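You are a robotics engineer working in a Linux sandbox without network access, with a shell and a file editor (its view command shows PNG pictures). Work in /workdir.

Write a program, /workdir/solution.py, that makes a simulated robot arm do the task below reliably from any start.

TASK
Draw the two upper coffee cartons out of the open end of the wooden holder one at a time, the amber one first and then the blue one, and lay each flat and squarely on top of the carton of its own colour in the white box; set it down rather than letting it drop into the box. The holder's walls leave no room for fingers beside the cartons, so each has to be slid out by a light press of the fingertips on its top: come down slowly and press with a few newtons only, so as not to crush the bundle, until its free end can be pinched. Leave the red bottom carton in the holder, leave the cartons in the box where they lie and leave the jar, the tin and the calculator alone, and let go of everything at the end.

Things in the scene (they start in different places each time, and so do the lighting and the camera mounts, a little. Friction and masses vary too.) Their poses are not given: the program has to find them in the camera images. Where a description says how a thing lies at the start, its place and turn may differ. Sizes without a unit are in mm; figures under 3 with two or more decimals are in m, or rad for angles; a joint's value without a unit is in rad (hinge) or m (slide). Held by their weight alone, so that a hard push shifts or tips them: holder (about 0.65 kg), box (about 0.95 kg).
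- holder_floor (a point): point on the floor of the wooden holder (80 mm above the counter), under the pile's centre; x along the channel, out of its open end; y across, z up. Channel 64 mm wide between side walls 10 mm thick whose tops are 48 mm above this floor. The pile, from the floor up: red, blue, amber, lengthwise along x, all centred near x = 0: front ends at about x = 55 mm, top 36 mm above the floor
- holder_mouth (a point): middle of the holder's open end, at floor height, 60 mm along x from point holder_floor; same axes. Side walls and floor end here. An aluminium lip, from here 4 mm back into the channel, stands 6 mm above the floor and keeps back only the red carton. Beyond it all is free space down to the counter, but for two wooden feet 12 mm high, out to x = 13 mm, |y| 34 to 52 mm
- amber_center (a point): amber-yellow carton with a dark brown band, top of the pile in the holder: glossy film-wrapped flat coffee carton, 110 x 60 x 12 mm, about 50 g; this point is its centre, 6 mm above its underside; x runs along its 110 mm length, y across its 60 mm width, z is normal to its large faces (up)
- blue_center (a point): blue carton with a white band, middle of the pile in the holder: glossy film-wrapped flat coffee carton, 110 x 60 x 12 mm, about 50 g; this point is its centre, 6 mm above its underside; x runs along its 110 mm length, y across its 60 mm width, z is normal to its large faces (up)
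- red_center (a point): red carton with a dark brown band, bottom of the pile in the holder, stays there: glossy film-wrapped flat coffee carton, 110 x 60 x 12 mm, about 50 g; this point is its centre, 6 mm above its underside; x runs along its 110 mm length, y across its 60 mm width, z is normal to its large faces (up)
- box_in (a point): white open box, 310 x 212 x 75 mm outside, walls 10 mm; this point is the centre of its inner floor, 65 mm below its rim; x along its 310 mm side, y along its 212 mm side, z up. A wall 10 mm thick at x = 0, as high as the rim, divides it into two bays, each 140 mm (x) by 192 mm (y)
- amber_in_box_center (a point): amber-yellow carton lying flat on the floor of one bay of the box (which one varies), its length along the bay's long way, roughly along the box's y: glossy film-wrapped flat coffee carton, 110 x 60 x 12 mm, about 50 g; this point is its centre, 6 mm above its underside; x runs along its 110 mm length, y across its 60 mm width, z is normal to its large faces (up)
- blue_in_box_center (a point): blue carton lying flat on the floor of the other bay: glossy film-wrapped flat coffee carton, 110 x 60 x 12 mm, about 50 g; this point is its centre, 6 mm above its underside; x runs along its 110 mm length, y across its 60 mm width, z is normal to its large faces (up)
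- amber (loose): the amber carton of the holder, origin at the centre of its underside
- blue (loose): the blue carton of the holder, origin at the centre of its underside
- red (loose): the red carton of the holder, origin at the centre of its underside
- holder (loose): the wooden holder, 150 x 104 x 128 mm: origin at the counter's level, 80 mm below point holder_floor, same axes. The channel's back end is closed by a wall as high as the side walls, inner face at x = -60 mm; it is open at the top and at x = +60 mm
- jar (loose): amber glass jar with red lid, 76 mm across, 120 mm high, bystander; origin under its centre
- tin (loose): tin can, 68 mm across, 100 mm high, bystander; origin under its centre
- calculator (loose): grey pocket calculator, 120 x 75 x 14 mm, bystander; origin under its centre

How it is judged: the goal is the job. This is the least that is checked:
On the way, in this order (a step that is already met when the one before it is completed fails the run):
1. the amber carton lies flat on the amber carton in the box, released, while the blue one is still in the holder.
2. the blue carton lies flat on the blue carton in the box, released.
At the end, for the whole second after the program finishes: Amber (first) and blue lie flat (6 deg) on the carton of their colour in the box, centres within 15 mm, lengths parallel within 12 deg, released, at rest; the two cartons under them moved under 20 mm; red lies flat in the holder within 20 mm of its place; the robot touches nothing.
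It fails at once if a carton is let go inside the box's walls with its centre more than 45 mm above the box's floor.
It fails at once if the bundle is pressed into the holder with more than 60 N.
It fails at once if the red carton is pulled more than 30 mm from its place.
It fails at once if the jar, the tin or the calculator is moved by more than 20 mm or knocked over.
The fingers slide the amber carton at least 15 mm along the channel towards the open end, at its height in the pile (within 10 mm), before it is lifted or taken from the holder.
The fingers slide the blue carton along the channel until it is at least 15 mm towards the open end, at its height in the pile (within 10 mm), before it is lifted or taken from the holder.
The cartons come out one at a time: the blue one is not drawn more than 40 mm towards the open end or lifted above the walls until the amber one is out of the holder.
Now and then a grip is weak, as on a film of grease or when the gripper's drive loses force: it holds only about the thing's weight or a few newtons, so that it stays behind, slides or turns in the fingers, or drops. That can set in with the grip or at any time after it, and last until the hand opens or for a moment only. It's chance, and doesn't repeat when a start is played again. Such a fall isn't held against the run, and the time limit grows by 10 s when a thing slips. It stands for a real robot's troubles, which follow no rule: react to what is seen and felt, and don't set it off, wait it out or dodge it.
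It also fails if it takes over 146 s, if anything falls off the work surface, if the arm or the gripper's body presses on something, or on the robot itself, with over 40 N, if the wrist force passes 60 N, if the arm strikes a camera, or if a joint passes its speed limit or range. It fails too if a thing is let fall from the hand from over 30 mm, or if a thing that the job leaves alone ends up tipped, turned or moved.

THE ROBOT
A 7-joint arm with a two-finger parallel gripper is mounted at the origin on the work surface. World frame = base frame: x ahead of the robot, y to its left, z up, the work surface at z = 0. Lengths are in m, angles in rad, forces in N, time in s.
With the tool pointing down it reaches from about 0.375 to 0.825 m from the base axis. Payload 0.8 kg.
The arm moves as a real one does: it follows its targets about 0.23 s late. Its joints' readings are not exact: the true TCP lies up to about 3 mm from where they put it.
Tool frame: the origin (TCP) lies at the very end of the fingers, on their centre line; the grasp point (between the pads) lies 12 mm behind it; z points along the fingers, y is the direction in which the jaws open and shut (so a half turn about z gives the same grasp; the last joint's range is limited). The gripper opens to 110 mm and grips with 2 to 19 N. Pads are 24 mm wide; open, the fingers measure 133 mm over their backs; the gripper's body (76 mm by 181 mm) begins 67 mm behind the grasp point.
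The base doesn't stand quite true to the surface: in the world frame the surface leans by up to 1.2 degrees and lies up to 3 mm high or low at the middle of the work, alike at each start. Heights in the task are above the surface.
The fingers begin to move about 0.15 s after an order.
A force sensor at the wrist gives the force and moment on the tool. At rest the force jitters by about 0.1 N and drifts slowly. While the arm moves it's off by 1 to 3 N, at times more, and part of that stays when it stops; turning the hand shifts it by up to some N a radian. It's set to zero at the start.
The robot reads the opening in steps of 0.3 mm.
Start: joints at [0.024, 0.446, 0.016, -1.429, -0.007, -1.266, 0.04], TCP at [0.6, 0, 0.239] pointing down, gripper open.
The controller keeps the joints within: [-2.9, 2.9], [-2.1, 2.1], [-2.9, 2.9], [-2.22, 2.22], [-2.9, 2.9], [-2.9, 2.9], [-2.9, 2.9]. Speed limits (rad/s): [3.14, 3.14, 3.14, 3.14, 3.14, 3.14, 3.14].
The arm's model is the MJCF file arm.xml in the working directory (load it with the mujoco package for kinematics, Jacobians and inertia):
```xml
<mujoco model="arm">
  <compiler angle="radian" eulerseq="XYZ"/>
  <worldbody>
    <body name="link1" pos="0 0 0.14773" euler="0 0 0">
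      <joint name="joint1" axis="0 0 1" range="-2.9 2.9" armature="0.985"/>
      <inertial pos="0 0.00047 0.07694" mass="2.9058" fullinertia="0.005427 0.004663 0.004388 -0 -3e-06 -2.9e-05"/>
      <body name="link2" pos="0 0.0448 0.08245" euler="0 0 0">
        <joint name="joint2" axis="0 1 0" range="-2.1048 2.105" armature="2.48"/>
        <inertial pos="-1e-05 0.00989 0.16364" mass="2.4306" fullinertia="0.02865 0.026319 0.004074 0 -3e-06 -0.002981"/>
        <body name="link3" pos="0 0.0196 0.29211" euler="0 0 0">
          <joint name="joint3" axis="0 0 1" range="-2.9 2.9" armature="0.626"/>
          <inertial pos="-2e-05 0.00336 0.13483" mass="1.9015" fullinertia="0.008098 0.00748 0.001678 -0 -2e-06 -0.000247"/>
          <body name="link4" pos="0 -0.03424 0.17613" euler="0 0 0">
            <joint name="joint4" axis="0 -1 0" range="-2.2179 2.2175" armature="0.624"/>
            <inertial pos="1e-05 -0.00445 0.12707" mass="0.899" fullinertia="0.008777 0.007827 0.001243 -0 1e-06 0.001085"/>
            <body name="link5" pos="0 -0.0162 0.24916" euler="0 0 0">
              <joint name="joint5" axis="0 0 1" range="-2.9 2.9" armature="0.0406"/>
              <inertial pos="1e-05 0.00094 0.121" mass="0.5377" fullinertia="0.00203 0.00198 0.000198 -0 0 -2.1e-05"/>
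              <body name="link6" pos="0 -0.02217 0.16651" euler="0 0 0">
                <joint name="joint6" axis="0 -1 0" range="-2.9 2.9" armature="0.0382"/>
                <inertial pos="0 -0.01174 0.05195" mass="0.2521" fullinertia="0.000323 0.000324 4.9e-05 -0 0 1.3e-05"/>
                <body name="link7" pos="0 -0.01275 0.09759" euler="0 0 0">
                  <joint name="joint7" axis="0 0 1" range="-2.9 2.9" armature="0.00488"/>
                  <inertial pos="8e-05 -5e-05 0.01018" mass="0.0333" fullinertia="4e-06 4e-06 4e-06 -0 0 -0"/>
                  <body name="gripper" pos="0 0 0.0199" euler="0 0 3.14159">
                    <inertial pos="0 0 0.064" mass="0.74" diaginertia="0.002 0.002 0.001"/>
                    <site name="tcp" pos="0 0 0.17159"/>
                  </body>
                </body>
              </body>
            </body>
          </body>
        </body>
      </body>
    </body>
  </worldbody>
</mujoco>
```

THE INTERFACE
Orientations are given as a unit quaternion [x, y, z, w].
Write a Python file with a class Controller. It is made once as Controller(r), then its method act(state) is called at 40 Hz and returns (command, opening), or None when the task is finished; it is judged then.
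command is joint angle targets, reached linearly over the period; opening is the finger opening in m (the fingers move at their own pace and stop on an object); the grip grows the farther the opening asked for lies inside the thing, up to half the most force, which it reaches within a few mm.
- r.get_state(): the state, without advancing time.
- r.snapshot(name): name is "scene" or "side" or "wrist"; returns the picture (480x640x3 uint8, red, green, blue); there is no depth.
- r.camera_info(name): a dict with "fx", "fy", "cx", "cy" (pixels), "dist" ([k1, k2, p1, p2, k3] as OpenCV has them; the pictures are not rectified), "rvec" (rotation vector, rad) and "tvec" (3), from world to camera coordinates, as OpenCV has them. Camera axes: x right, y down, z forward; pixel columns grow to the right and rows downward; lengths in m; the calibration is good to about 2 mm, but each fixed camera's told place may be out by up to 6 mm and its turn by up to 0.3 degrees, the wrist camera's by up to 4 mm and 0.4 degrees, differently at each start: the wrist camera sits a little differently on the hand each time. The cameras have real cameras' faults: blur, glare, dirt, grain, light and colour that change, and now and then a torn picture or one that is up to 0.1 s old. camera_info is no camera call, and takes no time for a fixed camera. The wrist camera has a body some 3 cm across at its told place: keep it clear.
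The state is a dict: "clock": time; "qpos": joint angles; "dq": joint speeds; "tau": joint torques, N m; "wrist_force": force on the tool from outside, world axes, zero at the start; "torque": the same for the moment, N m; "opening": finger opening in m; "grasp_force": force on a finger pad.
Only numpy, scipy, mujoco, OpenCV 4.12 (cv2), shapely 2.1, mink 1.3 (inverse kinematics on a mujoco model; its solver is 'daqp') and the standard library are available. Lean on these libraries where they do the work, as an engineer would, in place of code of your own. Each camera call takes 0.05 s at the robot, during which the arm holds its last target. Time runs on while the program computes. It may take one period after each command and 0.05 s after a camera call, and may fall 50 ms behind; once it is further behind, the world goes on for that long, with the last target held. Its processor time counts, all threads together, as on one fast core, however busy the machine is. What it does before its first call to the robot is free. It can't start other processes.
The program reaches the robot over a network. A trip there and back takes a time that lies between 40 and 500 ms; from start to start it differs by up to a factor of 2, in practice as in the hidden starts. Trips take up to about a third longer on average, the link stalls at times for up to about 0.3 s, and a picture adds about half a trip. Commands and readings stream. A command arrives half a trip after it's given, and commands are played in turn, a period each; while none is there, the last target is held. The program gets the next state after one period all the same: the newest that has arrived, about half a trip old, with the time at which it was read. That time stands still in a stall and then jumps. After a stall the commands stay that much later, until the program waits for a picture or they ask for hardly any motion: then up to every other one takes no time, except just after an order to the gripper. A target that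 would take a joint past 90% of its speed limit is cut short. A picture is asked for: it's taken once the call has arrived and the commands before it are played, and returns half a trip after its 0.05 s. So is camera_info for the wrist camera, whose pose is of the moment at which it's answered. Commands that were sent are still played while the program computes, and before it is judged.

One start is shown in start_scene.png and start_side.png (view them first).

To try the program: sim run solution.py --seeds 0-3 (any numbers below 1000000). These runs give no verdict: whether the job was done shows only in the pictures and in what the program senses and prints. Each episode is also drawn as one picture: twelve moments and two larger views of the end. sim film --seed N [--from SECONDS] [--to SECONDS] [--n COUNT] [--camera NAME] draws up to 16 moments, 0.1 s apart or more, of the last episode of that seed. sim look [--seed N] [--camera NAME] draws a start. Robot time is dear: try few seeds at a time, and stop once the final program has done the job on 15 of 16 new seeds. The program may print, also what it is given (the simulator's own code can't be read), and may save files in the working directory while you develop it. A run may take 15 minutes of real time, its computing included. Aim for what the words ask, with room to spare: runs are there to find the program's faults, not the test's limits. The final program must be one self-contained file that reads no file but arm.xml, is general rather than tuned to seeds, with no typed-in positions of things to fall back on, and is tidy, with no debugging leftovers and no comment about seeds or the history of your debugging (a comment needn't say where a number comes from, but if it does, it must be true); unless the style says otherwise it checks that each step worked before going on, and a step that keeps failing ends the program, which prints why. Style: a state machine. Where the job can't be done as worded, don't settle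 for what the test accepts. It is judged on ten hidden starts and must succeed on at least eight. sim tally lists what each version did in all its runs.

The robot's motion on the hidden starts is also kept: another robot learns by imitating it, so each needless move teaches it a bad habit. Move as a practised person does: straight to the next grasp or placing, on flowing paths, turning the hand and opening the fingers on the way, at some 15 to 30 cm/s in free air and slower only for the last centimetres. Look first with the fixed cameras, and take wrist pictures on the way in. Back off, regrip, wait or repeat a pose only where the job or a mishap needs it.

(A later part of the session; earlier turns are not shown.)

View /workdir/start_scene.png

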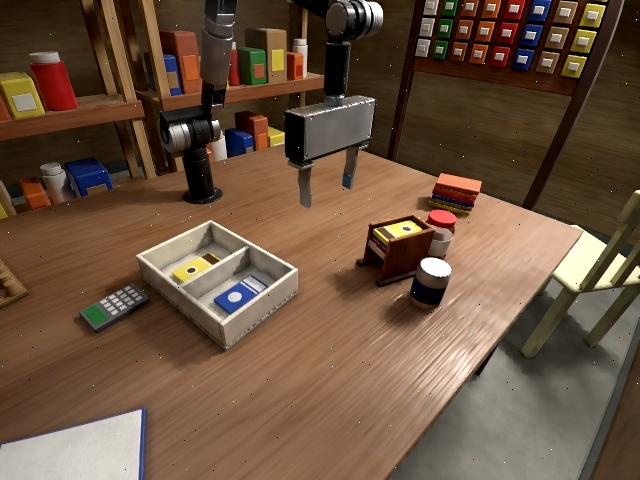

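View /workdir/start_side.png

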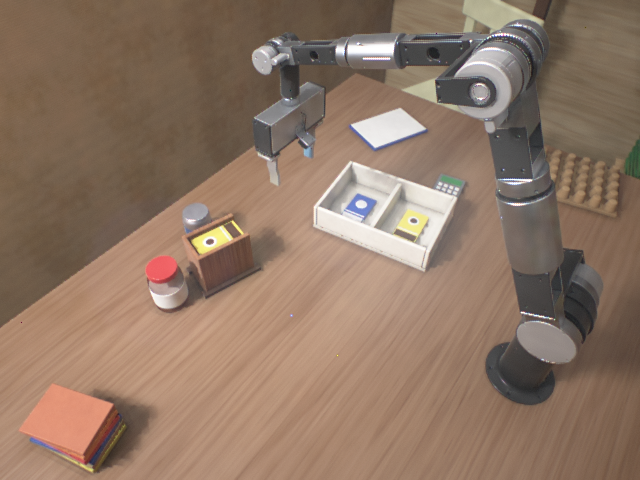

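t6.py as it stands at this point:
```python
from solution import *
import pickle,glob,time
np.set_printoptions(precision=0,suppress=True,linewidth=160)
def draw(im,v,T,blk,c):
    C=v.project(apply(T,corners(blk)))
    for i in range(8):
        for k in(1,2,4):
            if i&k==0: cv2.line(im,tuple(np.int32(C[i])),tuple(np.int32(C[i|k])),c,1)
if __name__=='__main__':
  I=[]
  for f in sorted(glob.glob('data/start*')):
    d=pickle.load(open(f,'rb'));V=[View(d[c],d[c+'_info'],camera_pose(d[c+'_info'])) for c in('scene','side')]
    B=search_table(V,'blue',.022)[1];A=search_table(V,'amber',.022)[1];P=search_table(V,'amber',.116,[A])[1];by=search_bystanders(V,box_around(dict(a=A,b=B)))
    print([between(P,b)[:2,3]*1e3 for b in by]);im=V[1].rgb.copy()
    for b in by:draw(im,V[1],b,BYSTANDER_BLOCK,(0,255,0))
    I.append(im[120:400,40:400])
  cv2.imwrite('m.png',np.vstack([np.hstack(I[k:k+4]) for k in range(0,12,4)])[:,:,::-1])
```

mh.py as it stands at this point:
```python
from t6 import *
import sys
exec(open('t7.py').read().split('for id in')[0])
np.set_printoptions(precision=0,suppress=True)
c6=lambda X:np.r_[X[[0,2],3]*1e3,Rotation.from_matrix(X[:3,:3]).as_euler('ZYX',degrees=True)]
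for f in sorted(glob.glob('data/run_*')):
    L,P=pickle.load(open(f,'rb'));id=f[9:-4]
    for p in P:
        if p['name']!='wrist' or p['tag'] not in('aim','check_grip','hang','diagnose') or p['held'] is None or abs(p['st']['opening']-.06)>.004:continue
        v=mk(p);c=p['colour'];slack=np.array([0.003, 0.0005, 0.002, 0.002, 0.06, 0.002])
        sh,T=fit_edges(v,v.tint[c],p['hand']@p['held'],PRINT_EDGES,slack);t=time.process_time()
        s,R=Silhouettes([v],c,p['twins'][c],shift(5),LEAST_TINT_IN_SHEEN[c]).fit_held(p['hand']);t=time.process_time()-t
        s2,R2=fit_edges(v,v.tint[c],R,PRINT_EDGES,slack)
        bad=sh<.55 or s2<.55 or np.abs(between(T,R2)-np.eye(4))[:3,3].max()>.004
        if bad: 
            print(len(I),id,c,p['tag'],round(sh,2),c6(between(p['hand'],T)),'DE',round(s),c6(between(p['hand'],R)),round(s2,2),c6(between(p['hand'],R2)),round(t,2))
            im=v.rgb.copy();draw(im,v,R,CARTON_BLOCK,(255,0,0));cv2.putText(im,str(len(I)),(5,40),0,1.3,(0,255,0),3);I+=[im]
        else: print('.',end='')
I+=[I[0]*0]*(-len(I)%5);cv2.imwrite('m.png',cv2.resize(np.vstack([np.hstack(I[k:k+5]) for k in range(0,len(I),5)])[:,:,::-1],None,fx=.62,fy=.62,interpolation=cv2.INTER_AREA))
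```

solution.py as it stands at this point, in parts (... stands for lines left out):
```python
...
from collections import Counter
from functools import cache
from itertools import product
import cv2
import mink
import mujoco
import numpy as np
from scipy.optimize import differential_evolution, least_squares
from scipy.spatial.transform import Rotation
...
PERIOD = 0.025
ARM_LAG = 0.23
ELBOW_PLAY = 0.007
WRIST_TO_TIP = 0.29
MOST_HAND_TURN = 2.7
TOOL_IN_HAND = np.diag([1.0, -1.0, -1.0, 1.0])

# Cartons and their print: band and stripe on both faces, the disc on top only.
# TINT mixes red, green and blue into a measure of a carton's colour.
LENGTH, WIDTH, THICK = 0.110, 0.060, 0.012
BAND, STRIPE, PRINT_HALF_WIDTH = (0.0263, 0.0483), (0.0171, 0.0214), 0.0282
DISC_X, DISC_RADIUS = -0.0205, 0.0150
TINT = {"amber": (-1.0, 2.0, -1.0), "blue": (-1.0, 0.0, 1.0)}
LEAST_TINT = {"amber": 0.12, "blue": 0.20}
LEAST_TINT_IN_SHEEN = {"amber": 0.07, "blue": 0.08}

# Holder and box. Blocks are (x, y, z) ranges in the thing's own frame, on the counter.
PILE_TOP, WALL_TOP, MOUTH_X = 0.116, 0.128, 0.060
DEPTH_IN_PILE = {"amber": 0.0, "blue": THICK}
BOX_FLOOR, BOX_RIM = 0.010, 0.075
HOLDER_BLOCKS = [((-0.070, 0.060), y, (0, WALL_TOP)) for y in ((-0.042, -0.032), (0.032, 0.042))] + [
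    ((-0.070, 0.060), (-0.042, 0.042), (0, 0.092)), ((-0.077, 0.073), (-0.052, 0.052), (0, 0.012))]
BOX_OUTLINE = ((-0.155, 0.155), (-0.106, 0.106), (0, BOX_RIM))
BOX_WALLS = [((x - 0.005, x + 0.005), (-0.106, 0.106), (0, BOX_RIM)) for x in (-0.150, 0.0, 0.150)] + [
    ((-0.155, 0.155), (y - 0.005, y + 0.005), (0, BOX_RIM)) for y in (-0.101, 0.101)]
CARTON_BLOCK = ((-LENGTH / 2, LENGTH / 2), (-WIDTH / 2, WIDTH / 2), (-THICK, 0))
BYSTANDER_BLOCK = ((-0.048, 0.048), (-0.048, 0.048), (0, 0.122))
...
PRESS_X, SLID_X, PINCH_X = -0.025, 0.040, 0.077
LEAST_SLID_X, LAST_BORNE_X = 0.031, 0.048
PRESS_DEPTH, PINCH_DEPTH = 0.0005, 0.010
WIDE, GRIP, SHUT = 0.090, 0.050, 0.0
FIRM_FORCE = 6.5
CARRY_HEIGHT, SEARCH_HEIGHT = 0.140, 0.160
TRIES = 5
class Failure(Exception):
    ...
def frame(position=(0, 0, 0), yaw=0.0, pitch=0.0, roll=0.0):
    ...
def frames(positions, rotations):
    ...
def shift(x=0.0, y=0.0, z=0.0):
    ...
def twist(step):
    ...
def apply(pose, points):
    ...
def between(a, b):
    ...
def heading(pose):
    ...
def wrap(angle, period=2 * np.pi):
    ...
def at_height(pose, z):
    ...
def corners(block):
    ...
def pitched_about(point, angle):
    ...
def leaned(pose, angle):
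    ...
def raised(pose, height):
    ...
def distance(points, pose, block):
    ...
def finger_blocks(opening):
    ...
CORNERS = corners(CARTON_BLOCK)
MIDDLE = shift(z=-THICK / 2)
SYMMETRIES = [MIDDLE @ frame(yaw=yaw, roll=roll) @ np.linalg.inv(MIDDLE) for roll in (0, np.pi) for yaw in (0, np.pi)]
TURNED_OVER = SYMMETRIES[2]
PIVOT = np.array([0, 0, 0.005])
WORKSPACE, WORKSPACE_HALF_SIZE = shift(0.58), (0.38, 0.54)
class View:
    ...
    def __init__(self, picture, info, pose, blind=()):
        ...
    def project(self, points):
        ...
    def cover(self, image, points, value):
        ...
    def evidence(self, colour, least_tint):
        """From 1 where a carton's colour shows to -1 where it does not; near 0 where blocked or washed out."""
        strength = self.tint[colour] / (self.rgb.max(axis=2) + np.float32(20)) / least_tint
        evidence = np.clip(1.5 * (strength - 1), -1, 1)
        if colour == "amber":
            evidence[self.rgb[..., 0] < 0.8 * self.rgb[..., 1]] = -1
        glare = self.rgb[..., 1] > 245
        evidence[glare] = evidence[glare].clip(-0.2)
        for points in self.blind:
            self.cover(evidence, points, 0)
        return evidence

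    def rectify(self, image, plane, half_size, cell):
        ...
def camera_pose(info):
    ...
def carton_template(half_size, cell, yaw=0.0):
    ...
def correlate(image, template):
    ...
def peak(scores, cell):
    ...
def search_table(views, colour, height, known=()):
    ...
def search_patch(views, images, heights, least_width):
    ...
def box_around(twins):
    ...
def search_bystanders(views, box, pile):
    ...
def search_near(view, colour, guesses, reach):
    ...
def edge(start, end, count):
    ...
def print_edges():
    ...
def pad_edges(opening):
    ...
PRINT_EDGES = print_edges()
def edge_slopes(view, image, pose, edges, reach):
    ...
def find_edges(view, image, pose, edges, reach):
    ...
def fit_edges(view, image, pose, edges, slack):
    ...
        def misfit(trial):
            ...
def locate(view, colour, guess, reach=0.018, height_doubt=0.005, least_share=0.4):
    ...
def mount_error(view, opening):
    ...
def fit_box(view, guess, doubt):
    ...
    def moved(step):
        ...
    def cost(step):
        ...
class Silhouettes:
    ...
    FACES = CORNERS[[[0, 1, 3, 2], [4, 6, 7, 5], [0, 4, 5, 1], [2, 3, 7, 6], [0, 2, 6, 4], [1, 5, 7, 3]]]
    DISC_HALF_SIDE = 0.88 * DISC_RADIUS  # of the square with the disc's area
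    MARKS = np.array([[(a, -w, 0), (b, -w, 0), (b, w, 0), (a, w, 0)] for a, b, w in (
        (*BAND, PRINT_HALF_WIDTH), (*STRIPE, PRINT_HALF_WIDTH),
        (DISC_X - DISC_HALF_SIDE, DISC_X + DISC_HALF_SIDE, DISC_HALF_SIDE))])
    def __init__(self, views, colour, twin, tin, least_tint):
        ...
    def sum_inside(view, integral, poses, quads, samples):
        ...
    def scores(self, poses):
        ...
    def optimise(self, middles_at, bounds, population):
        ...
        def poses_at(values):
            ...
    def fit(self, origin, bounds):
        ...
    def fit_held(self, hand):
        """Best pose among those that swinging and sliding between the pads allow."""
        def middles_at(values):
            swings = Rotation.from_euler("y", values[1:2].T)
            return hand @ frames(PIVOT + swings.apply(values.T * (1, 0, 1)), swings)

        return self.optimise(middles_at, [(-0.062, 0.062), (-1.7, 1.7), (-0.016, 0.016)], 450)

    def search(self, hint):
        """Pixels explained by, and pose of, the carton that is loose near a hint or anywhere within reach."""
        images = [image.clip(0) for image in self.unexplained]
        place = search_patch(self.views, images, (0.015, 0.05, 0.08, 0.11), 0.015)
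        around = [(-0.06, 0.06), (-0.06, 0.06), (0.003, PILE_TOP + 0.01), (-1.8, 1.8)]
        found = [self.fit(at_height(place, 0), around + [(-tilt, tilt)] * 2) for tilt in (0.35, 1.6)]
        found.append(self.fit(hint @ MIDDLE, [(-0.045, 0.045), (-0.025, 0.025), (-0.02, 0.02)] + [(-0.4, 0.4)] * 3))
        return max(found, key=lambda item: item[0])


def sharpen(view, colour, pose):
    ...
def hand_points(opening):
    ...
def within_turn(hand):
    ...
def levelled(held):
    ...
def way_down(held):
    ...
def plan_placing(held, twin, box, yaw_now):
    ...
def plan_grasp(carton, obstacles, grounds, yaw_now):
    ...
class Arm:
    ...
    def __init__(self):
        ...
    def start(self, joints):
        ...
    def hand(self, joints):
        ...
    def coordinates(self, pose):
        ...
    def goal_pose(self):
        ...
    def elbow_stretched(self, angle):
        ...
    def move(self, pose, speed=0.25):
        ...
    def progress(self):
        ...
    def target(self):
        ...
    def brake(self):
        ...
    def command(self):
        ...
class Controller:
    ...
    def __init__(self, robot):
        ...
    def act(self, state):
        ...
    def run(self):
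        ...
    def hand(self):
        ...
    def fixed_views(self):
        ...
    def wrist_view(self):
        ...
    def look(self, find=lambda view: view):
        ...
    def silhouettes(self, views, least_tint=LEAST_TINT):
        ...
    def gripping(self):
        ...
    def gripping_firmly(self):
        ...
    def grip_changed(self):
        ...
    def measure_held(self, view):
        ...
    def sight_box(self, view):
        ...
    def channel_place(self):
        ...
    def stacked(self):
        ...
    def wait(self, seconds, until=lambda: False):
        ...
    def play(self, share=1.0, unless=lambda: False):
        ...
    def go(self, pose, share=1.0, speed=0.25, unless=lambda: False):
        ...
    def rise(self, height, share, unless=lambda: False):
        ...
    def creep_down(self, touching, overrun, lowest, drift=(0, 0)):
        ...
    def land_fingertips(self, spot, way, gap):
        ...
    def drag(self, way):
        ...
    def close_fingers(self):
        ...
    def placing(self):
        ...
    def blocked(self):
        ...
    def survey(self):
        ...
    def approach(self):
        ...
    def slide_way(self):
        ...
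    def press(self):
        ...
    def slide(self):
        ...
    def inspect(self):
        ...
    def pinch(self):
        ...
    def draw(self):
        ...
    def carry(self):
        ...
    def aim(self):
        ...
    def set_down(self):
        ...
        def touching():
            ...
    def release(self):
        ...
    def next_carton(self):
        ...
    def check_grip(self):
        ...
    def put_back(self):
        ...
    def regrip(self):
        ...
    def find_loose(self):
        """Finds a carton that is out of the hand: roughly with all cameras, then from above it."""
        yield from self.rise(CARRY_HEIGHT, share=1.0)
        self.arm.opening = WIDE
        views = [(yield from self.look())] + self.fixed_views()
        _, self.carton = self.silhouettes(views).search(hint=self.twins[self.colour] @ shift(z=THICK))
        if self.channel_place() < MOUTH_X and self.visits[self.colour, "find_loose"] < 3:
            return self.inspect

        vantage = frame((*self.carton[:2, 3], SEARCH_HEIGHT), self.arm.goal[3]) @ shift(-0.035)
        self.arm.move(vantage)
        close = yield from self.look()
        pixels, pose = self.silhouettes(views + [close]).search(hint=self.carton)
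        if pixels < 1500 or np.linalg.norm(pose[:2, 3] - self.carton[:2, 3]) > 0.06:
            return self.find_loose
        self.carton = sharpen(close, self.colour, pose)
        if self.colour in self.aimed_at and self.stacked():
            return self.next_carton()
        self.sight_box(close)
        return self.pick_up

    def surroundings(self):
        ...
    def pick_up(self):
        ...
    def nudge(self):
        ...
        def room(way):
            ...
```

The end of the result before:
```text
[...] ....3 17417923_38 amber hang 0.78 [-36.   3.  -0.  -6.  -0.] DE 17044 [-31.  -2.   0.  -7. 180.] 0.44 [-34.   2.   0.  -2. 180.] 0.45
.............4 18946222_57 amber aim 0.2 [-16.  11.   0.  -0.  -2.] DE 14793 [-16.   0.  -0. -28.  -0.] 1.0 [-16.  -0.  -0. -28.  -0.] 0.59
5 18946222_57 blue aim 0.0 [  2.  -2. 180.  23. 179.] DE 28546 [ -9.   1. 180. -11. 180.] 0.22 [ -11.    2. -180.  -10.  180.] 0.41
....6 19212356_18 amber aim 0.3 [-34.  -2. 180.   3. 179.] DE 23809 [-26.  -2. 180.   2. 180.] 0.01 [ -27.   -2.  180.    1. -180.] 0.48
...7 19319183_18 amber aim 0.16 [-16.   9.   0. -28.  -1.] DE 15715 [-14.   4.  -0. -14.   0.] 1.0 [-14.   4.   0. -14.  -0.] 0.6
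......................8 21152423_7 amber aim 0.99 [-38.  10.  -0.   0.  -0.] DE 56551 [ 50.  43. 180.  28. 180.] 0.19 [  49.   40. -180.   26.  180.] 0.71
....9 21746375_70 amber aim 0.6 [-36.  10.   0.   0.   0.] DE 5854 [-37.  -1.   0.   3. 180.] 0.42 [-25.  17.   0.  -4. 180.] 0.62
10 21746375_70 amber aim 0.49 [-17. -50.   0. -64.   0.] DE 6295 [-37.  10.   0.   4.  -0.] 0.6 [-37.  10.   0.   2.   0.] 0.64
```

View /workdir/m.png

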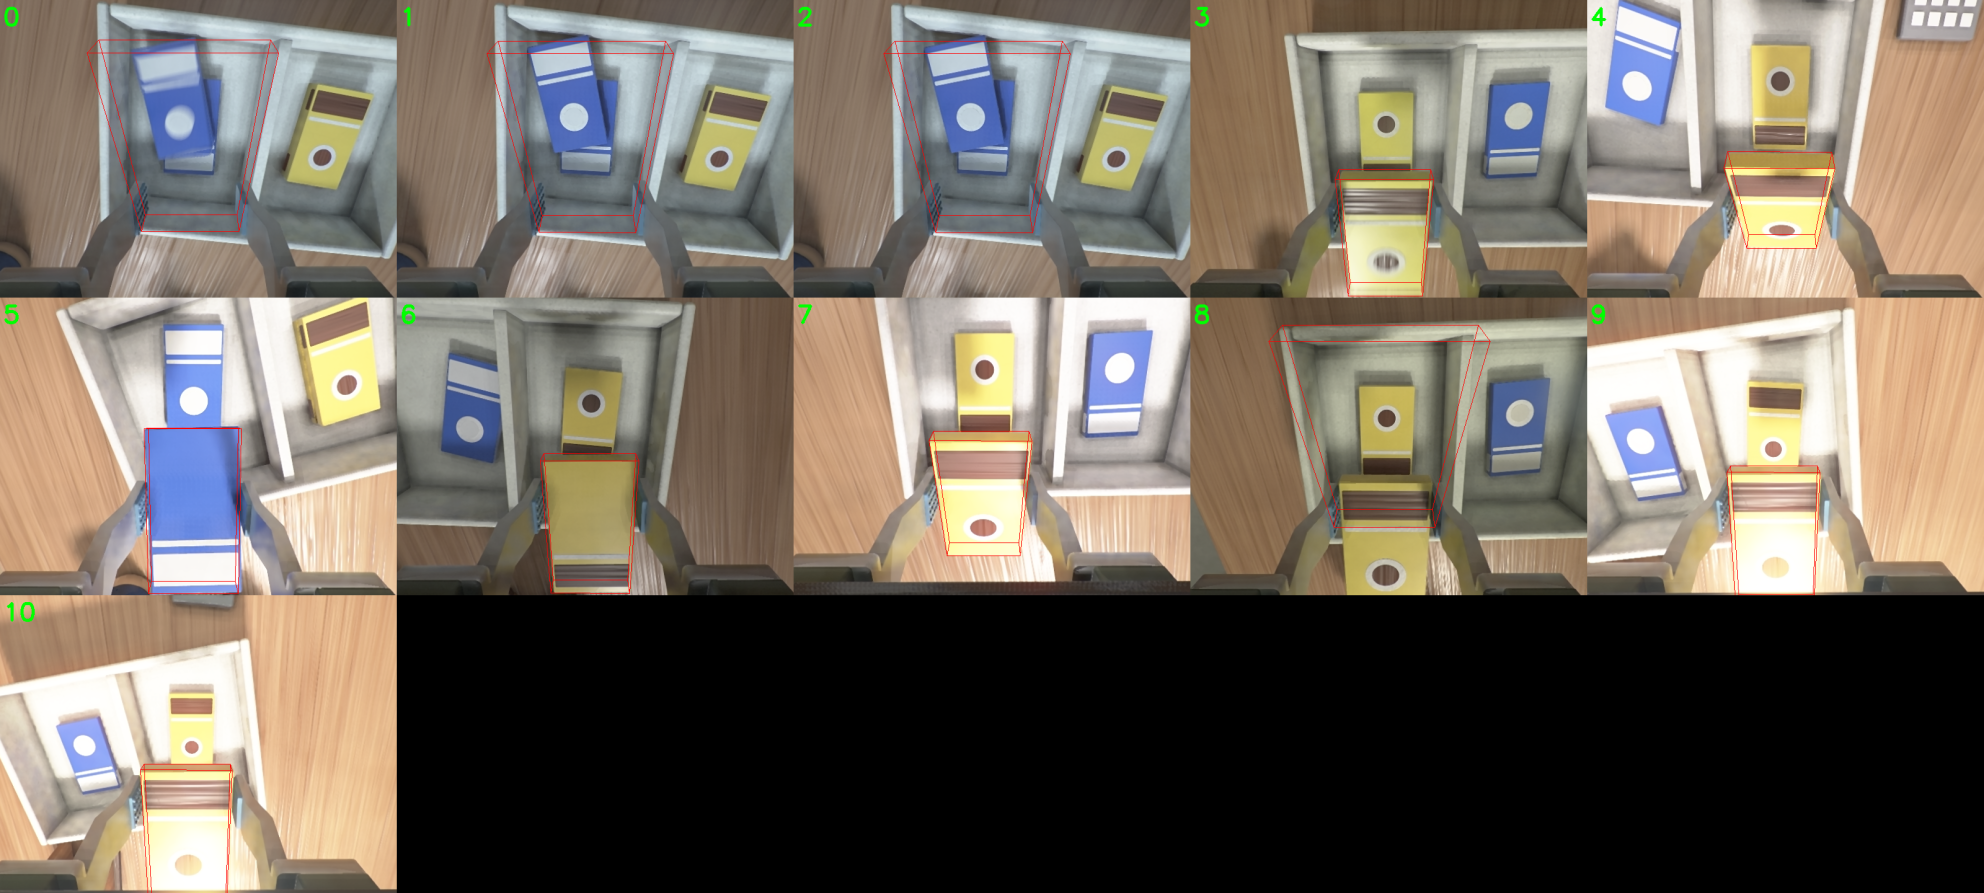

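```bash
cd /workdir && sed -i 's/LEAST_TINT_IN_SHEEN = {"amber": 0.07, "blue": 0.08}/LEAST_TINT_IN_SHEEN = {"amber": 0.09, "blue": 0.10}/' solution.py && OMP_NUM_THREADS=1 python mh.py; echo; awk 'length>120' solution.py; export OMP_NUM_THREADS=1 OPENBLAS_NUM_THREADS=1 MALLOC_TRIM_THRESHOLD_=2000000000 MALLOC_MMAP_THRESHOLD_=2000000000; python mc.py 0,6,10,14,17,19,23,24,32,36,38,39,40,49,50,51,58,62,65,69,73,76,81,87,1,20,5,63 2>&1 | cut -c1-250
```

```text
...........0 17221802_55 blue aim 0.0 [-35.  10.   0.   0.  -0.] DE 12650 [ 43.  14. 180.  21. 180.] 0.11 [  44.   14.  180.   25. -180.] 0.38
1 17221802_55 blue aim 0.0 [-35.  10.  -0.   0.   0.] DE 9426 [ 43.  14. 180.  19. 180.] 0.08 [  45.   14.  180.   22. -180.] 0.44
2 17221802_55 blue diagnose 0.0 [-35.  10.   0.   0.   0.] DE 9405 [ 43.  14. 180.  20. 180.] 0.09 [  45.   14.  180.   22. -180.] 0.41
..................3 18946222_57 amber aim 0.2 [-16.  11.   0.  -0.  -2.] DE 14486 [-16.  -1.  -0. -29.   0.] 1.0 [-16.  -1.  -0. -28.  -0.] 0.5
4 18946222_57 blue aim 0.0 [  2.  -2. 180.  23. 179.] DE 28381 [ -9.   1. 180. -11. 180.] 0.22 [ -11.    2. -180.   -9.  180.] 0.38
....5 19212356_18 amber aim 0.3 [-34.  -2. 180.   3. 179.] DE 23064 [-27.  -3. 180.   2. 180.] 0.0 [-27.  -3. 180.   2. 180.] 0.51
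...6 19319183_18 amber aim 0.16 [-16.   9.   0. -28.  -1.] DE 14149 [-14.   3.  -0. -14.   0.] 1.0 [-14.   4.   0. -14.  -0.] 0.63
......................7 21152423_7 amber aim 0.99 [-38.  10.  -0.   0.  -0.] DE 32875 [ 50.  43. 180.  28. 180.] 0.15 [  50.   43. -180.   29. -180.] 0.55
.....8 21746375_70 amber aim 0.49 [-17. -50.   0. -64.   0.] DE 4285 [-38.  10.   0.   4.  -0.] 0.6 [-37.   9.   0.   2.   0.] 0.56

0 OK [(1.65, 99, 2.2, 1.11)] 61s 6N N carry check_grip carry aim set_down(hand,84,0,DOWN,147) release find_loose(box,0,0,up,27) pick_up(box,0,0,up,27) P N P 
6 OK [(0.94, 99, 3.8, 0.53)] 46s 10N N carry check_grip find_loose(table,42,12,up,47) pick_up(table,42,12,up,47) carry aim set_down(hand,15,0,up,144) release N P 
10 OK [(0.86, 99, 1.7, 0.7)] 48s 8N N carry check_grip find_loose(table,57,0,up,49) pick_up(table,57,0,up,49) carry aim set_down(hand,43,0,up,136) release N P 
14 OK [(1.29, 0.35, 1.7, 0.36)] 47s 9N N carry check_grip find_loose(table,59,0,up,50) pick_up(table,59,0,up,50) carry aim set_down(hand,45,0,up,139) release N P 
17 OK [(2.52, 99, 5.0, 1.39)] 45s 6N N P N carry check_grip carry aim set_down(hand,77,0,up,139) release 
19 ['blue-facedown'] [(1.31, 99, 2.5, 0.76)] 50s 7N N P N carry check_grip find_loose(table,0,0,DOWN,5) pick_up(table,0,0,DOWN,5) P 
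23 OK [(1.82, 0.54, 1.7, 0.84)] 53s 18N N P N carry check_grip find_loose(table,90,0,up,54) pick_up(table,90,0,up,54) carry aim set_down(hand,89,0,DOWN,151) release 
24 OK [(2.54, 99, 4.6, 1.41)] 51s 5N N carry aim set_down(hand,69,0,up,99) release find_loose(box,0,0,up,27) pick_up(box,0,0,up,27) P N P 
32 OK [(2.09, 99, 3.3, 1.08)] 62s 6N N carry check_grip carry aim set_down(hand,82,0,DOWN,148) release find_loose(box,28,0,up,53) pick_up(box,28,0,up,53) P N P 
36 ['amber', 'moved-amber_t'] [(0.93, 99, 2.6, 0.54)] 47s 10N N carry check_grip find_loose(table,70,0,up,53) pick_up(table,70,0,up,53) carry aim set_down(hand,70,0,up,147) release N P 
38 OK [(2.37, 99, 4.9, 1.21)] 62s 6N N carry aim carry aim set_down(hand,85,0,DOWN,147) release find_loose(box,0,0,up,27) pick_up(box,0,0,up,27) P N P 
39 OK [(2.55, 99, 4.0, 1.43)] 49s 5N N P N carry aim set_down(hand,72,0,up,98) release find_loose(box,0,0,up,27) 
40 OK [(2.03, 0.13, 4.6, 1.11)] 40s 8N N carry aim set_down(hand,22,0,up,126) release N P 
49 OK [(1.45, 99, 4.4, 1.63)] 38s 6N N P N carry check_grip carry aim set_down(hand,14,0,up,132) release 
50 OK [(2.54, 0.53, 4.6, 0.95)] 58s 20N N carry aim carry aim set_down(hand,85,0,DOWN,138) release find_loose(box,0,0,up,27) pick_up(box,0,0,up,27) P N P 
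51 ['blue-facedown'] [(1.28, 99, 2.5, 0.88)] 53s 5N N P N carry check_grip carry check_grip find_loose(box,32,0,DOWN,56) pick_up(box,32,0,DOWN,56) P 
58 OK [(0.84, 99, 2.4, 1.5)] 46s 5N N carry check_grip draw carry aim set_down(hand,27,0,up,122) release N P 
62 OK [(2.36, 0.24, 5.0, 0.2)] 53s 7N N carry aim find_loose(box,-35,-3,up,58) pick_up(box,-35,-3,up,58) carry aim set_down(hand,-35,-2,up,132) release N P 
65 OK [(0.07, 0.56, 3.1, 0.23)] 43s 5N N P N check_grip draw P 
69 OK [(0.01, 99, 3.2, 0.63)] 46s 6N N P N check_grip regrip inspect pinch draw P 
73 OK [(1.39, 99, 2.4, 1.39)] 62s 6N N P N carry check_grip carry aim set_down(hand,78,-5,DOWN,148) release find_loose(box,30,0,up,55) pick_up(box,30,0,up,55) P 
76 ['amber-facedown'] [(0.59, 99, 2.9, 0.2)] 51s 8N N check_grip find_loose(table,-27,0,DOWN,30) pick_up(table,-27,0,DOWN,30) carry aim set_down(hand,-27,0,DOWN,128) release N P 
81 OK [(1.73, 99, 2.8, 1.53)] 42s 6N N P N carry check_grip carry aim set_down(hand,20,0,up,128) release 
87 OK [(1.11, 99, 3.2, 1.22)] 63s 7N N P N carry check_grip carry aim set_down(hand,86,0,DOWN,151) release find_loose(box,0,0,up,27) pick_up(box,0,0,up,27) P 
1 ['blue-facedown'] [(1.31, 99, 1.7, 0.95)] 47s 6N N P N carry check_grip find_loose(table,0,0,DOWN,5) pick_up(table,0,0,DOWN,5) P 
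20 ['amber-facedown'] [(2.42, 99, 4.6, 0.12)] 56s 6N N carry check_grip find_loose(table,0,0,DOWN,5) pick_up(table,0,0,DOWN,5) P N P 
5 OK [(2.56, 99, 4.2, 0.88)] 54s 6N N P N carry aim set_down check_grip find_loose(box,0,0,up,27) pick_up(box,0,0,up,27) P 
63 OK [(0.39, 99, 4.4, 1.44)] 48s 6N N P N check_grip put_back check_grip regrip inspect pinch draw P
```

```bash
cd /workdir && python - <<'E'
s=open('solution.py').read()
def r(a,b):
    global s
    assert s.count(a)==1,a
    s=s.replace(a,b)
r('''        strength = self.tint[colour] / (self.rgb.max(axis=2) + np.float32(20)) / least_tint
        evidence = np.clip(1.5 * (strength - 1), -1, 1)
''','''        strength = self.tint[colour] / (self.rgb.max(axis=2) + np.float32(20))
        cast = max(0.0, float(np.percentile(strength[::8, ::8], 70)))
        evidence = np.clip(1.5 * ((strength - cast) / least_tint - 1), -1, 1)
''')
r('LEAST_TINT_IN_SHEEN = {"amber": 0.09, "blue": 0.10}','LEAST_TINT_IN_SHEEN = {"amber": 0.07, "blue": 0.09}')
r('LEAST_TINT = {"amber": 0.12,','LEAST_TINT = {"amber": 0.11,')
open('solution.py','w').write(s)
E
OMP_NUM_THREADS=1 python mh.py; echo
cat > fs.py <<'E'
from t6 import *
exec(open('t7.py').read().split('for id in')[0])
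c6=lambda X:np.r_[X[:3,3]*1e3,Rotation.from_matrix(X[:3,:3]).as_euler('ZYX',degrees=True)]
for f in sorted(glob.glob('data/run_*')):
    L,P=pickle.load(open(f,'rb'));id=f[9:-4]
    for i,p in enumerate(P[:-4]):
        if p['tag']=='find_loose' and p['name']=='scene' and P[i+2]['tag']=='find_loose':
            c=p['colour'];tin=search_bystanders([mk(q) for q in P[:2]],box_around(p['twins']),p['pile'])[1]
            V=[mk(q) for q in P[i-1:i+3]];s,T=Silhouettes(V[:3],c,p['twins'][c],tin,LEAST_TINT[c]).search(p['twins'][c]@shift(z=THICK))
            s2,T2=Silhouettes(V,c,p['twins'][c],tin,LEAST_TINT[c]).search(T);T2=sharpen(V[3],c,T2)
            print(id,c,round(s),c6(T),round(s2),c6(T2));im=V[3].rgb.copy();draw(im,V[3],T2,CARTON_BLOCK,(255,0,0));I.append(im)
I+=[I[0]*0]*(-len(I)%5);cv2.imwrite('m.png',cv2.resize(np.vstack([np.hstack(I[k:k+5]) for k in range(0,len(I),5)])[:,:,::-1],None,fx=.62,fy=.62,interpolation=cv2.INTER_AREA))
E
OMP_NUM_THREADS=1 python fs.py
```

View /workdir/m.png

```text
...........0 17221802_55 blue aim 0.0 [-35.  10.   0.   0.  -0.] DE 139 [ 26. -38. 180. -32. 180.] 0.04 [  28.  -39. -180.  -32.  180.] 1.46
1 17221802_55 blue aim 0.0 [-35.  10.  -0.   0.   0.] DE -2025 [ 25. -38. 180. -33. 180.] 0.09 [  23.  -37.  180.  -34. -180.] 0.44
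2 17221802_55 blue diagnose 0.0 [-35.  10.   0.   0.   0.] DE -1988 [ 25. -38. 180. -33. 180.] 0.1 [  22.  -37.  180.  -33. -180.] 0.5
..................3 18946222_57 amber aim 0.2 [-16.  11.   0.  -0.  -2.] DE 14679 [-16.  -0.   0. -29.  -0.] 1.0 [-16.  -0.  -0. -28.  -0.] 0.45
4 18946222_57 blue aim 0.0 [  2.  -2. 180.  23. 179.] DE 28467 [ -9.   1. 180. -11. 180.] 0.22 [ -11.    2. -180.  -10.  180.] 0.24
....5 19212356_18 amber aim 0.3 [-34.  -2. 180.   3. 179.] DE 21334 [-29.  -5. 180.   1. 180.] 0.01 [ -29.   -5.  180.    0. -180.] 0.39
...6 19319183_18 amber aim 0.16 [-16.   9.   0. -28.  -1.] DE 15715 [-14.   4.  -0. -14.   0.] 1.0 [-14.   4.   0. -14.  -0.] 0.35
....................7 21152421_31 amber aim 0.81 [-39.  10.  -0.  -0.  -0.] DE 849 [-23. -53. 180.  63.  -0.] 0.49 [ -23.  -53. -180.   63.    0.] 0.49
.......8 21746375_70 amber aim 0.49 [-17. -50.   0. -64.   0.] DE 4625 [-38.  10.   0.   4.  -0.] 0.6 [-37.   9.   0.   2.   0.] 0.36

18946222_13 amber 5604 [ 483. -183.   30.   56.    6.  176.] 10768 [ 484. -183.   32.   54.    7.  174.]
18946222_13 amber 6163 [ 482. -184.   33.   54.    3.  179.] 11517 [ 483. -182.   30.   54.    3.  179.]
18946222_13 amber 6141 [ 482. -184.   32.   54.    2.  179.] 11574 [ 483. -182.   29.   55.    2.  180.]
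18946222_13 amber 6159 [ 482. -185.   32.   54.    2.  179.] 11655 [ 483. -182.   28.   55.    2. -180.]
18946222_57 amber 6375 [ 570.   99.   14. -116.   -1.   -4.] 13423 [ 567.   98.   12. -115.   -0.   -3.]
18946222_57 blue 8636 [538.  84.   1.  49.   2. 178.] 16448 [538.  84.  -0.  49.   2. 178.]
18946223_14 amber 664 [426. -76.  24.  83.   3.   4.] 3908 [576.  56.  48. -96. -47.   1.]
18946223_14 amber 1452 [546.  67.  29. 161.  21.  40.] 6766 [575.  55.  51. -94. -47.  -2.]
18946223_14 amber 3749 [569.  55.  43. -98. -47.   4.] 9367 [576.  55.  49. -95. -47.  -0.]
18946223_14 amber 806 [ 557.   65.   20. -161.   61. -128.] 3903 [573.  53.  45. -94. -47.  -2.]
18946226_63 amber 8336 [664. -95.  38. -83.   0.   3.] 17107 [664. -94.  38. -83.   0.   2.]
19212356_18 amber 1677 [ 507.   -2.   -2.   82.   26. -175.] 10113 [ 501.    8.    7.   93.    7. -169.]
19212356_18 amber 9582 [ 499.    8.    6.   91.    2. -179.] 18704 [498.   9.   6.  90.   2. 178.]
19212356_18 blue 1335 [ 582. -227.   27. -115.   -0.    5.] 6276 [589. -36.  16. -92.  -1.  -2.]
19212357_59 amber 831 [625.  86.  92. 105. -77. -46.] 11814 [ 611.   50.   95. -109.    6.    3.]
19212357_59 blue 6015 [566. -65.  35. -93.   0.  -1.] 13097 [566. -65.  37. -93.  -0.  -1.]
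19319183_18 amber 3446 [ 612.  120.   14. -103.   -1.    2.] 10497 [ 611.  122.   14. -103.    2.    0.]
19319183_18 blue 3162 [ 611.  150.    9. -103.   -3.   -2.] 8972 [ 609.  149.   14. -104.   -3.    1.]
19319186_16 amber 845 [417. -10.  11. 154.  13. -10.] 5375 [ 432.  -36.   18. -111.    0.    3.]
19319186_16 blue 2550 [450. -11.  12. -99.  -1.  -2.] 7549 [449. -12.  17. -98.  -1.  -1.]
```

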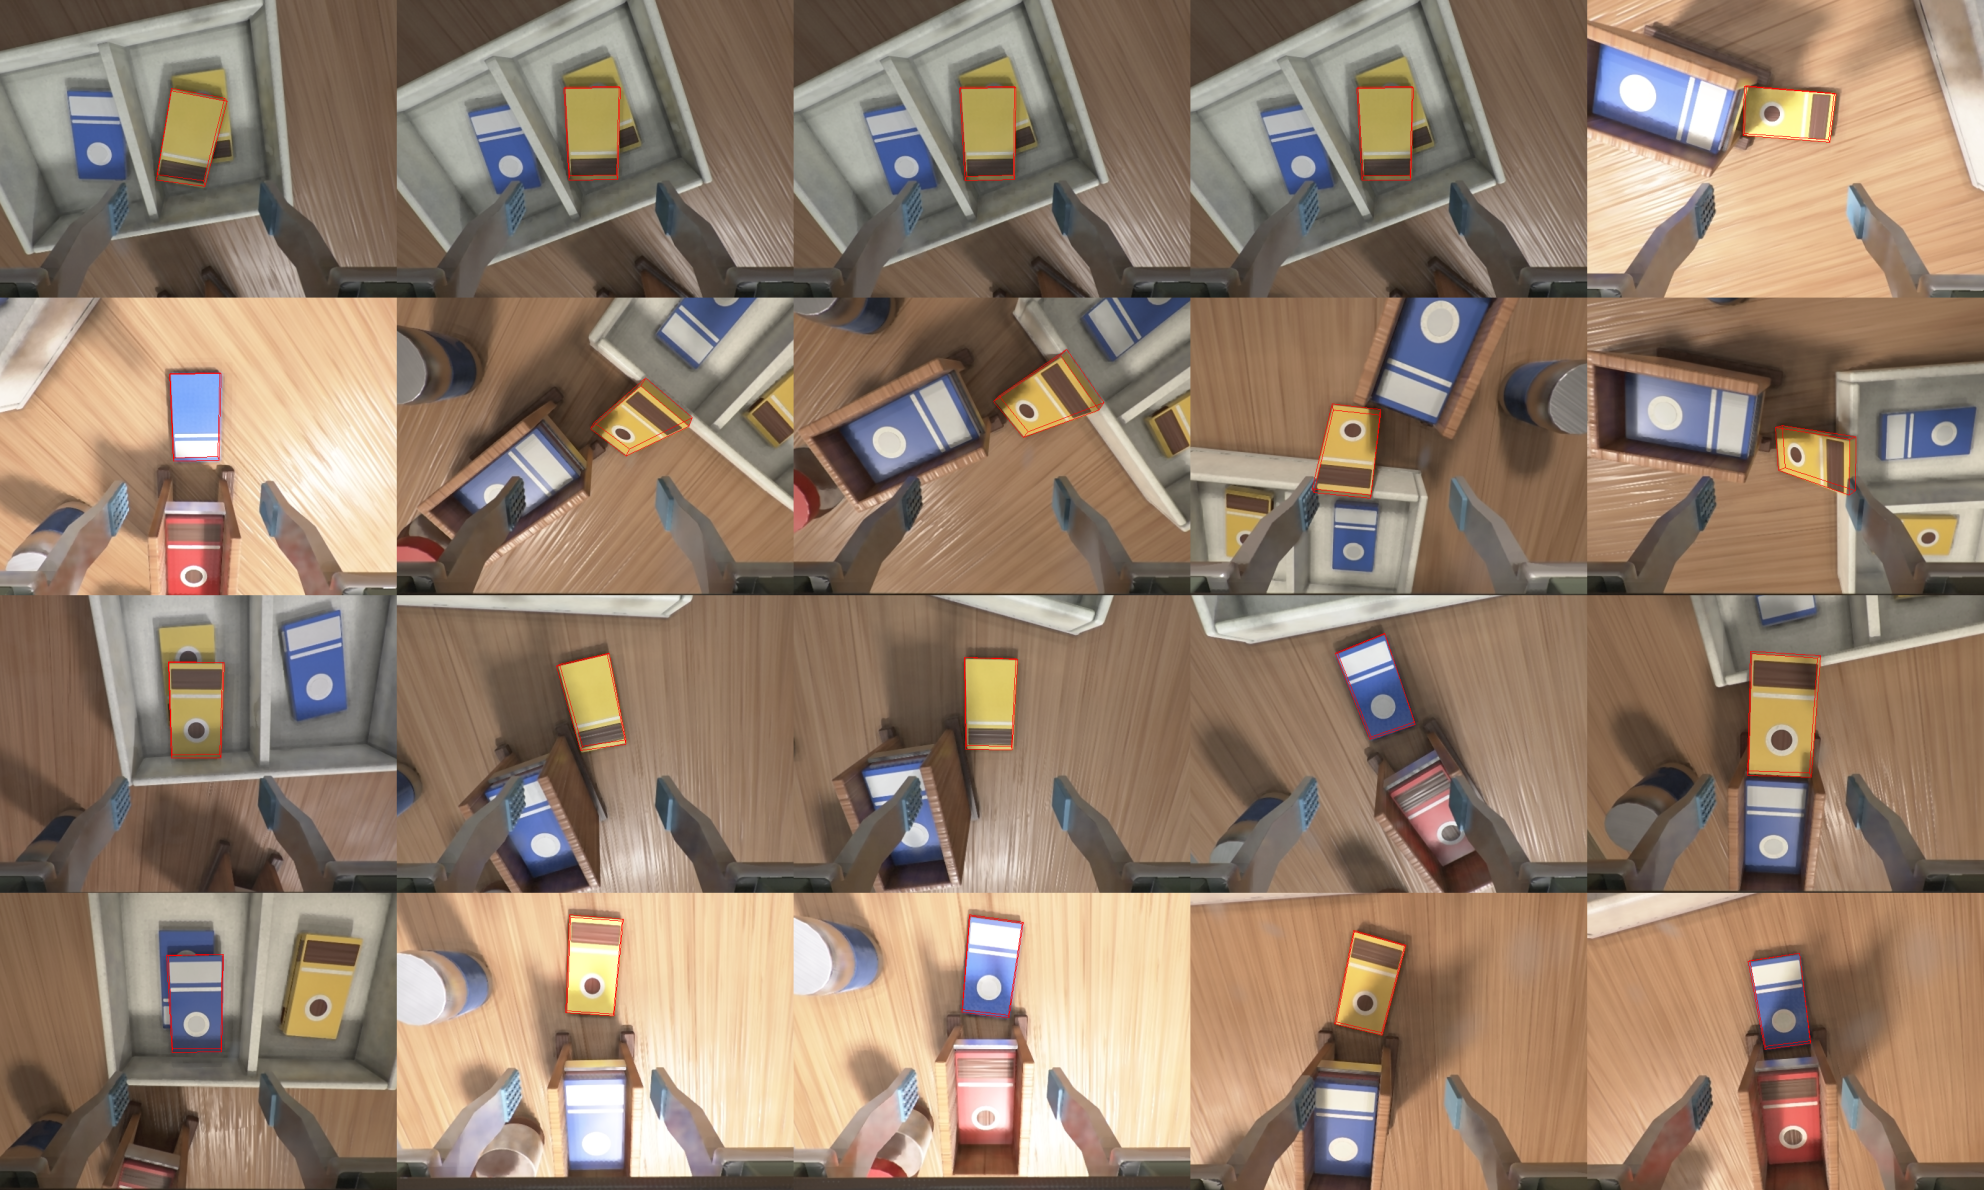

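```bash
cd /workdir && python - <<'E'
s=open('solution.py').read()
def r(a,b):
    global s
    assert s.count(a)==1,a
    s=s.replace(a,b)
r('''        _, self.carton = self.silhouettes(views).search(hint=self.twins[self.colour] @ shift(z=THICK))
''','''        on_twin = self.twins[self.colour] @ shift(z=THICK)
        lost_over_twin = self.previous != self.find_loose and np.linalg.norm(self.arm.goal[:2] - on_twin[:2, 3]) < 0.13
        _, self.carton = self.silhouettes(views).search(hint=on_twin if lost_over_twin else None)
''')
r('''    def search(self, hint):
        """Pixels explained by, and pose of, the carton that is loose near a hint or anywhere within reach."""''','''    def search(self, hint):
        """Pixels explained by, and pose of, the carton that is loose anywhere within reach or near a hint."""''')
r('''        found.append(self.fit(hint @ MIDDLE, [(-0.045, 0.045), (-0.025, 0.025), (-0.02, 0.02)] + [(-0.4, 0.4)] * 3))
''','''        if hint is not None:
            found.append(self.fit(hint @ MIDDLE, [(-0.045, 0.045), (-0.025, 0.025), (-0.02, 0.02)] + [(-0.4, 0.4)] * 3))
''')
open('solution.py','w').write(s)
E
awk 'length>120' solution.py
sed -i "s/search(p\['twins'\]\[c\]@shift(z=THICK))/search(p['twins'][c]@shift(z=THICK) if np.linalg.norm(p['hand'][:2,3]-p['twins'][c][:2,3])<.13 else None)/" fs.py; OMP_NUM_THREADS=1 python fs.py
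export OMP_NUM_THREADS=1 OPENBLAS_NUM_THREADS=1 MALLOC_TRIM_THRESHOLD_=2000000000 MALLOC_MMAP_THRESHOLD_=2000000000; python mc.py 5,0,24,39,90,91,92,93,94,95,96,97,98,99,100,101,102,103,104,105 2>&1 | cut -c1-250
```

```text
18946222_13 amber 5604 [ 483. -183.   30.   56.    6.  176.] 10768 [ 484. -183.   32.   54.    7.  174.]
18946222_13 amber 6163 [ 482. -184.   33.   54.    3.  179.] 11517 [ 483. -182.   30.   54.    3.  179.]
18946222_13 amber 6141 [ 482. -184.   32.   54.    2.  179.] 11574 [ 483. -182.   29.   55.    2.  180.]
18946222_13 amber 6159 [ 482. -185.   32.   54.    2.  179.] 11655 [ 483. -182.   28.   55.    2. -180.]
18946222_57 amber 6375 [ 570.   99.   14. -116.   -1.   -4.] 13423 [ 567.   98.   12. -115.   -0.   -3.]
18946222_57 blue 8636 [538.  84.   1.  49.   2. 178.] 16448 [538.  84.  -0.  49.   2. 178.]
18946223_14 amber 664 [426. -76.  24.  83.   3.   4.] 3908 [576.  56.  48. -96. -47.   1.]
18946223_14 amber 1452 [546.  67.  29. 161.  21.  40.] 6766 [575.  55.  51. -94. -47.  -2.]
18946223_14 amber 3749 [569.  55.  43. -98. -47.   4.] 9367 [576.  55.  49. -95. -47.  -0.]
18946223_14 amber 806 [ 557.   65.   20. -161.   61. -128.] 3903 [573.  53.  45. -94. -47.  -2.]
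18946226_63 amber 8336 [664. -95.  38. -83.   0.   3.] 17107 [664. -94.  38. -83.   0.   2.]
19212356_18 amber 1677 [ 507.   -2.   -2.   82.   26. -175.] 10113 [ 501.    8.    7.   93.    7. -169.]
19212356_18 amber 9582 [ 499.    8.    6.   91.    2. -179.] 18704 [498.   9.   6.  90.   2. 178.]
19212356_18 blue 1335 [ 582. -227.   27. -115.   -0.    5.] 6276 [589. -36.  16. -92.  -1.  -2.]
19212357_59 amber 831 [625.  86.  92. 105. -77. -46.] 11814 [ 611.   50.   95. -109.    6.    3.]
19212357_59 blue 6015 [566. -65.  35. -93.   0.  -1.] 13097 [566. -65.  37. -93.  -0.  -1.]
19319183_18 amber 3446 [ 612.  120.   14. -103.   -1.    2.] 10497 [ 611.  122.   14. -103.    2.    0.]
19319183_18 blue 3162 [ 611.  150.    9. -103.   -3.   -2.] 8972 [ 609.  149.   14. -104.   -3.    1.]
19319186_16 amber 845 [417. -10.  11. 154.  13. -10.] 5375 [ 432.  -36.   18. -111.    0.    3.]
19319186_16 blue 2550 [450. -11.  12. -99.  -1.  -2.] 7549 [449. -12.  17. -98.  -1.  -1.]
5 OK [(2.56, 99, 4.2, 0.88)] 54s 6N N P N carry aim set_down check_grip find_loose(box,0,0,up,27) pick_up(box,0,0,up,27) P 
0 OK [(1.65, 99, 2.2, 1.11)] 61s 6N N carry check_grip carry aim set_down(hand,84,0,DOWN,147) release find_loose(box,0,0,up,27) pick_up(box,0,0,up,27) P N P 
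24 OK [(2.54, 99, 4.6, 1.41)] 50s 6N N carry aim set_down(hand,69,0,up,99) release find_loose(box,0,0,up,27) pick_up(box,0,0,up,27) P N P 
39 OK [(2.55, 99, 4.0, 1.43)] 48s 5N N P N carry aim set_down(hand,72,0,up,98) release find_loose(box,0,0,up,27) 
90 OK [(3.36, 99, 4.3, 0.24)] 55s 6N N carry aim set_down check_grip find_loose(box,0,0,up,27) pick_up(box,0,0,up,27) P N P 
91 OK [(1.32, 0.4, 4.7, 1.14)] 47s 8N N P N carry check_grip carry aim set_down(hand,57,0,up,143) release 
92 OK [(1.04, 99, 1.9, 0.36)] 47s 6N N carry check_grip find_loose(table,0,0,up,5) pick_up(table,0,0,up,5) P N P 
93 ['blue-facedown'] [(2.56, 99, 2.5, 0.67)] 53s 6N N P N carry aim find_loose(box,0,0,DOWN,27) pick_up(box,0,0,DOWN,27) P 
94 OK [(0.62, 99, 2.2, 0.29)] 58s 20N N check_grip put_back check_grip find_loose(table,-79,0,up,54) pick_up(table,-78,0,up,55) carry aim set_down(hand,-50,0,up,167) release N P 
95 OK [(2.18, 99, 3.0, 0.13)] 52s 6N N P N carry check_grip find_loose(table,0,0,up,5) pick_up(table,0,0,up,5) P 
96 ['amber-facedown'] [(2.52, 0.44, 4.5, 1.09)] 56s 16N N carry aim set_down(hand,71,0,DOWN,95) release find_loose(box,0,0,DOWN,27) pick_up(box,0,0,DOWN,27) P N P 
97 ['blue-facedown'] [(1.25, 99, 1.7, 1.01)] 46s 22N N P N carry check_grip find_loose(table,0,0,DOWN,5) pick_up(table,0,0,DOWN,5) carry aim set_down(hand,14,0,DOWN,143) release 
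98 OK [(2.97, 99, 2.3, 0.14)] 49s 6N N carry aim set_down check_grip find_loose(box,0,0,up,27) pick_up(box,0,0,up,27) P N P 
99 OK [(0.66, 0.47, 3.4, 1.28)] 44s 7N N P N check_grip draw P 
100 OK [(1.72, 99, 2.5, 0.25)] 46s 6N N carry check_grip find_loose(table,0,0,up,5) pick_up(table,0,0,up,5) P N P 
101 OK [(3.66, 99, 2.7, 0.21)] 49s 6N N P N carry aim set_down check_grip find_loose(box,0,0,up,27) pick_up(box,0,0,up,27) P 
102 OK [(0.03, 99, 3.3, 0.93)] 47s 6N N check_grip regrip inspect pinch draw P N P 
103 OK [(0.33, 99, 1.8, 0.79)] 43s 5N N P N check_grip regrip inspect pinch draw P 
/workdir/replica.py:121: RuntimeWarning: invalid value encountered in arcsin
  return pl,int(np.degrees(np.arcsin(T[2,0]))),int(np.degrees(np.arcsin(T[2,1]))),'up' if T[2,2]>0 else 'DOWN',int(T[2,3]*1e3)
104 OK [(3.74, 99, 2.1, 0.48)] 48s 6N N carry aim set_down check_grip find_loose(box,0,0,up,27) pick_up(box,0,0,up,27) P N P 
105 ['blue'] [(2.29, 99, 3.5, 0.67)] 39s 7N N P N carry check_grip find_loose(table,88,0,up,55) Traceback (most recent call last):
  File "/workdir/mc.py", line 22, in one
    try:w.run(C)
        ~~~~~^^^
  File "/workdir/replica.py", line 103, in run
    o=c.act(s.get_state())
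  File "/workdir/solution.py", line 681, in act
    next(self.machine)
    ~~~~^^^^^^^^^^^^^^
  File "/workdir/solution.py", line 693, in run
    self.previous, step = step, (yield from step())
                                 ^^^^^^^^^^^^^^^^^
  File "/workdir/mc.py", line 15, in g
    tr.append(n+(str(w.where(s.colour)).replace(' ','').replace("'",'') if n in('pick_up','find_loose','nudge') or (n=='set_down' and abs(S.levelled(s.held)[0])>.1) else ''))
                     ~~~~~~~^^^^^^^^^^
  File "/workdir/replica.py", line 121, in where
    return pl,int(np.degrees(np.arcsin(T[2,0]))),int(np.degrees(np.arcsin(T[2,1]))),'up' if T[2,2]>0 else 'DOWN',int(T[2,3]*1e3)
              ~~~^^^^^^^^^^^^^^^^^^^^^^^^^^^^^^^
ValueError: cannot convert float NaN to integer
```

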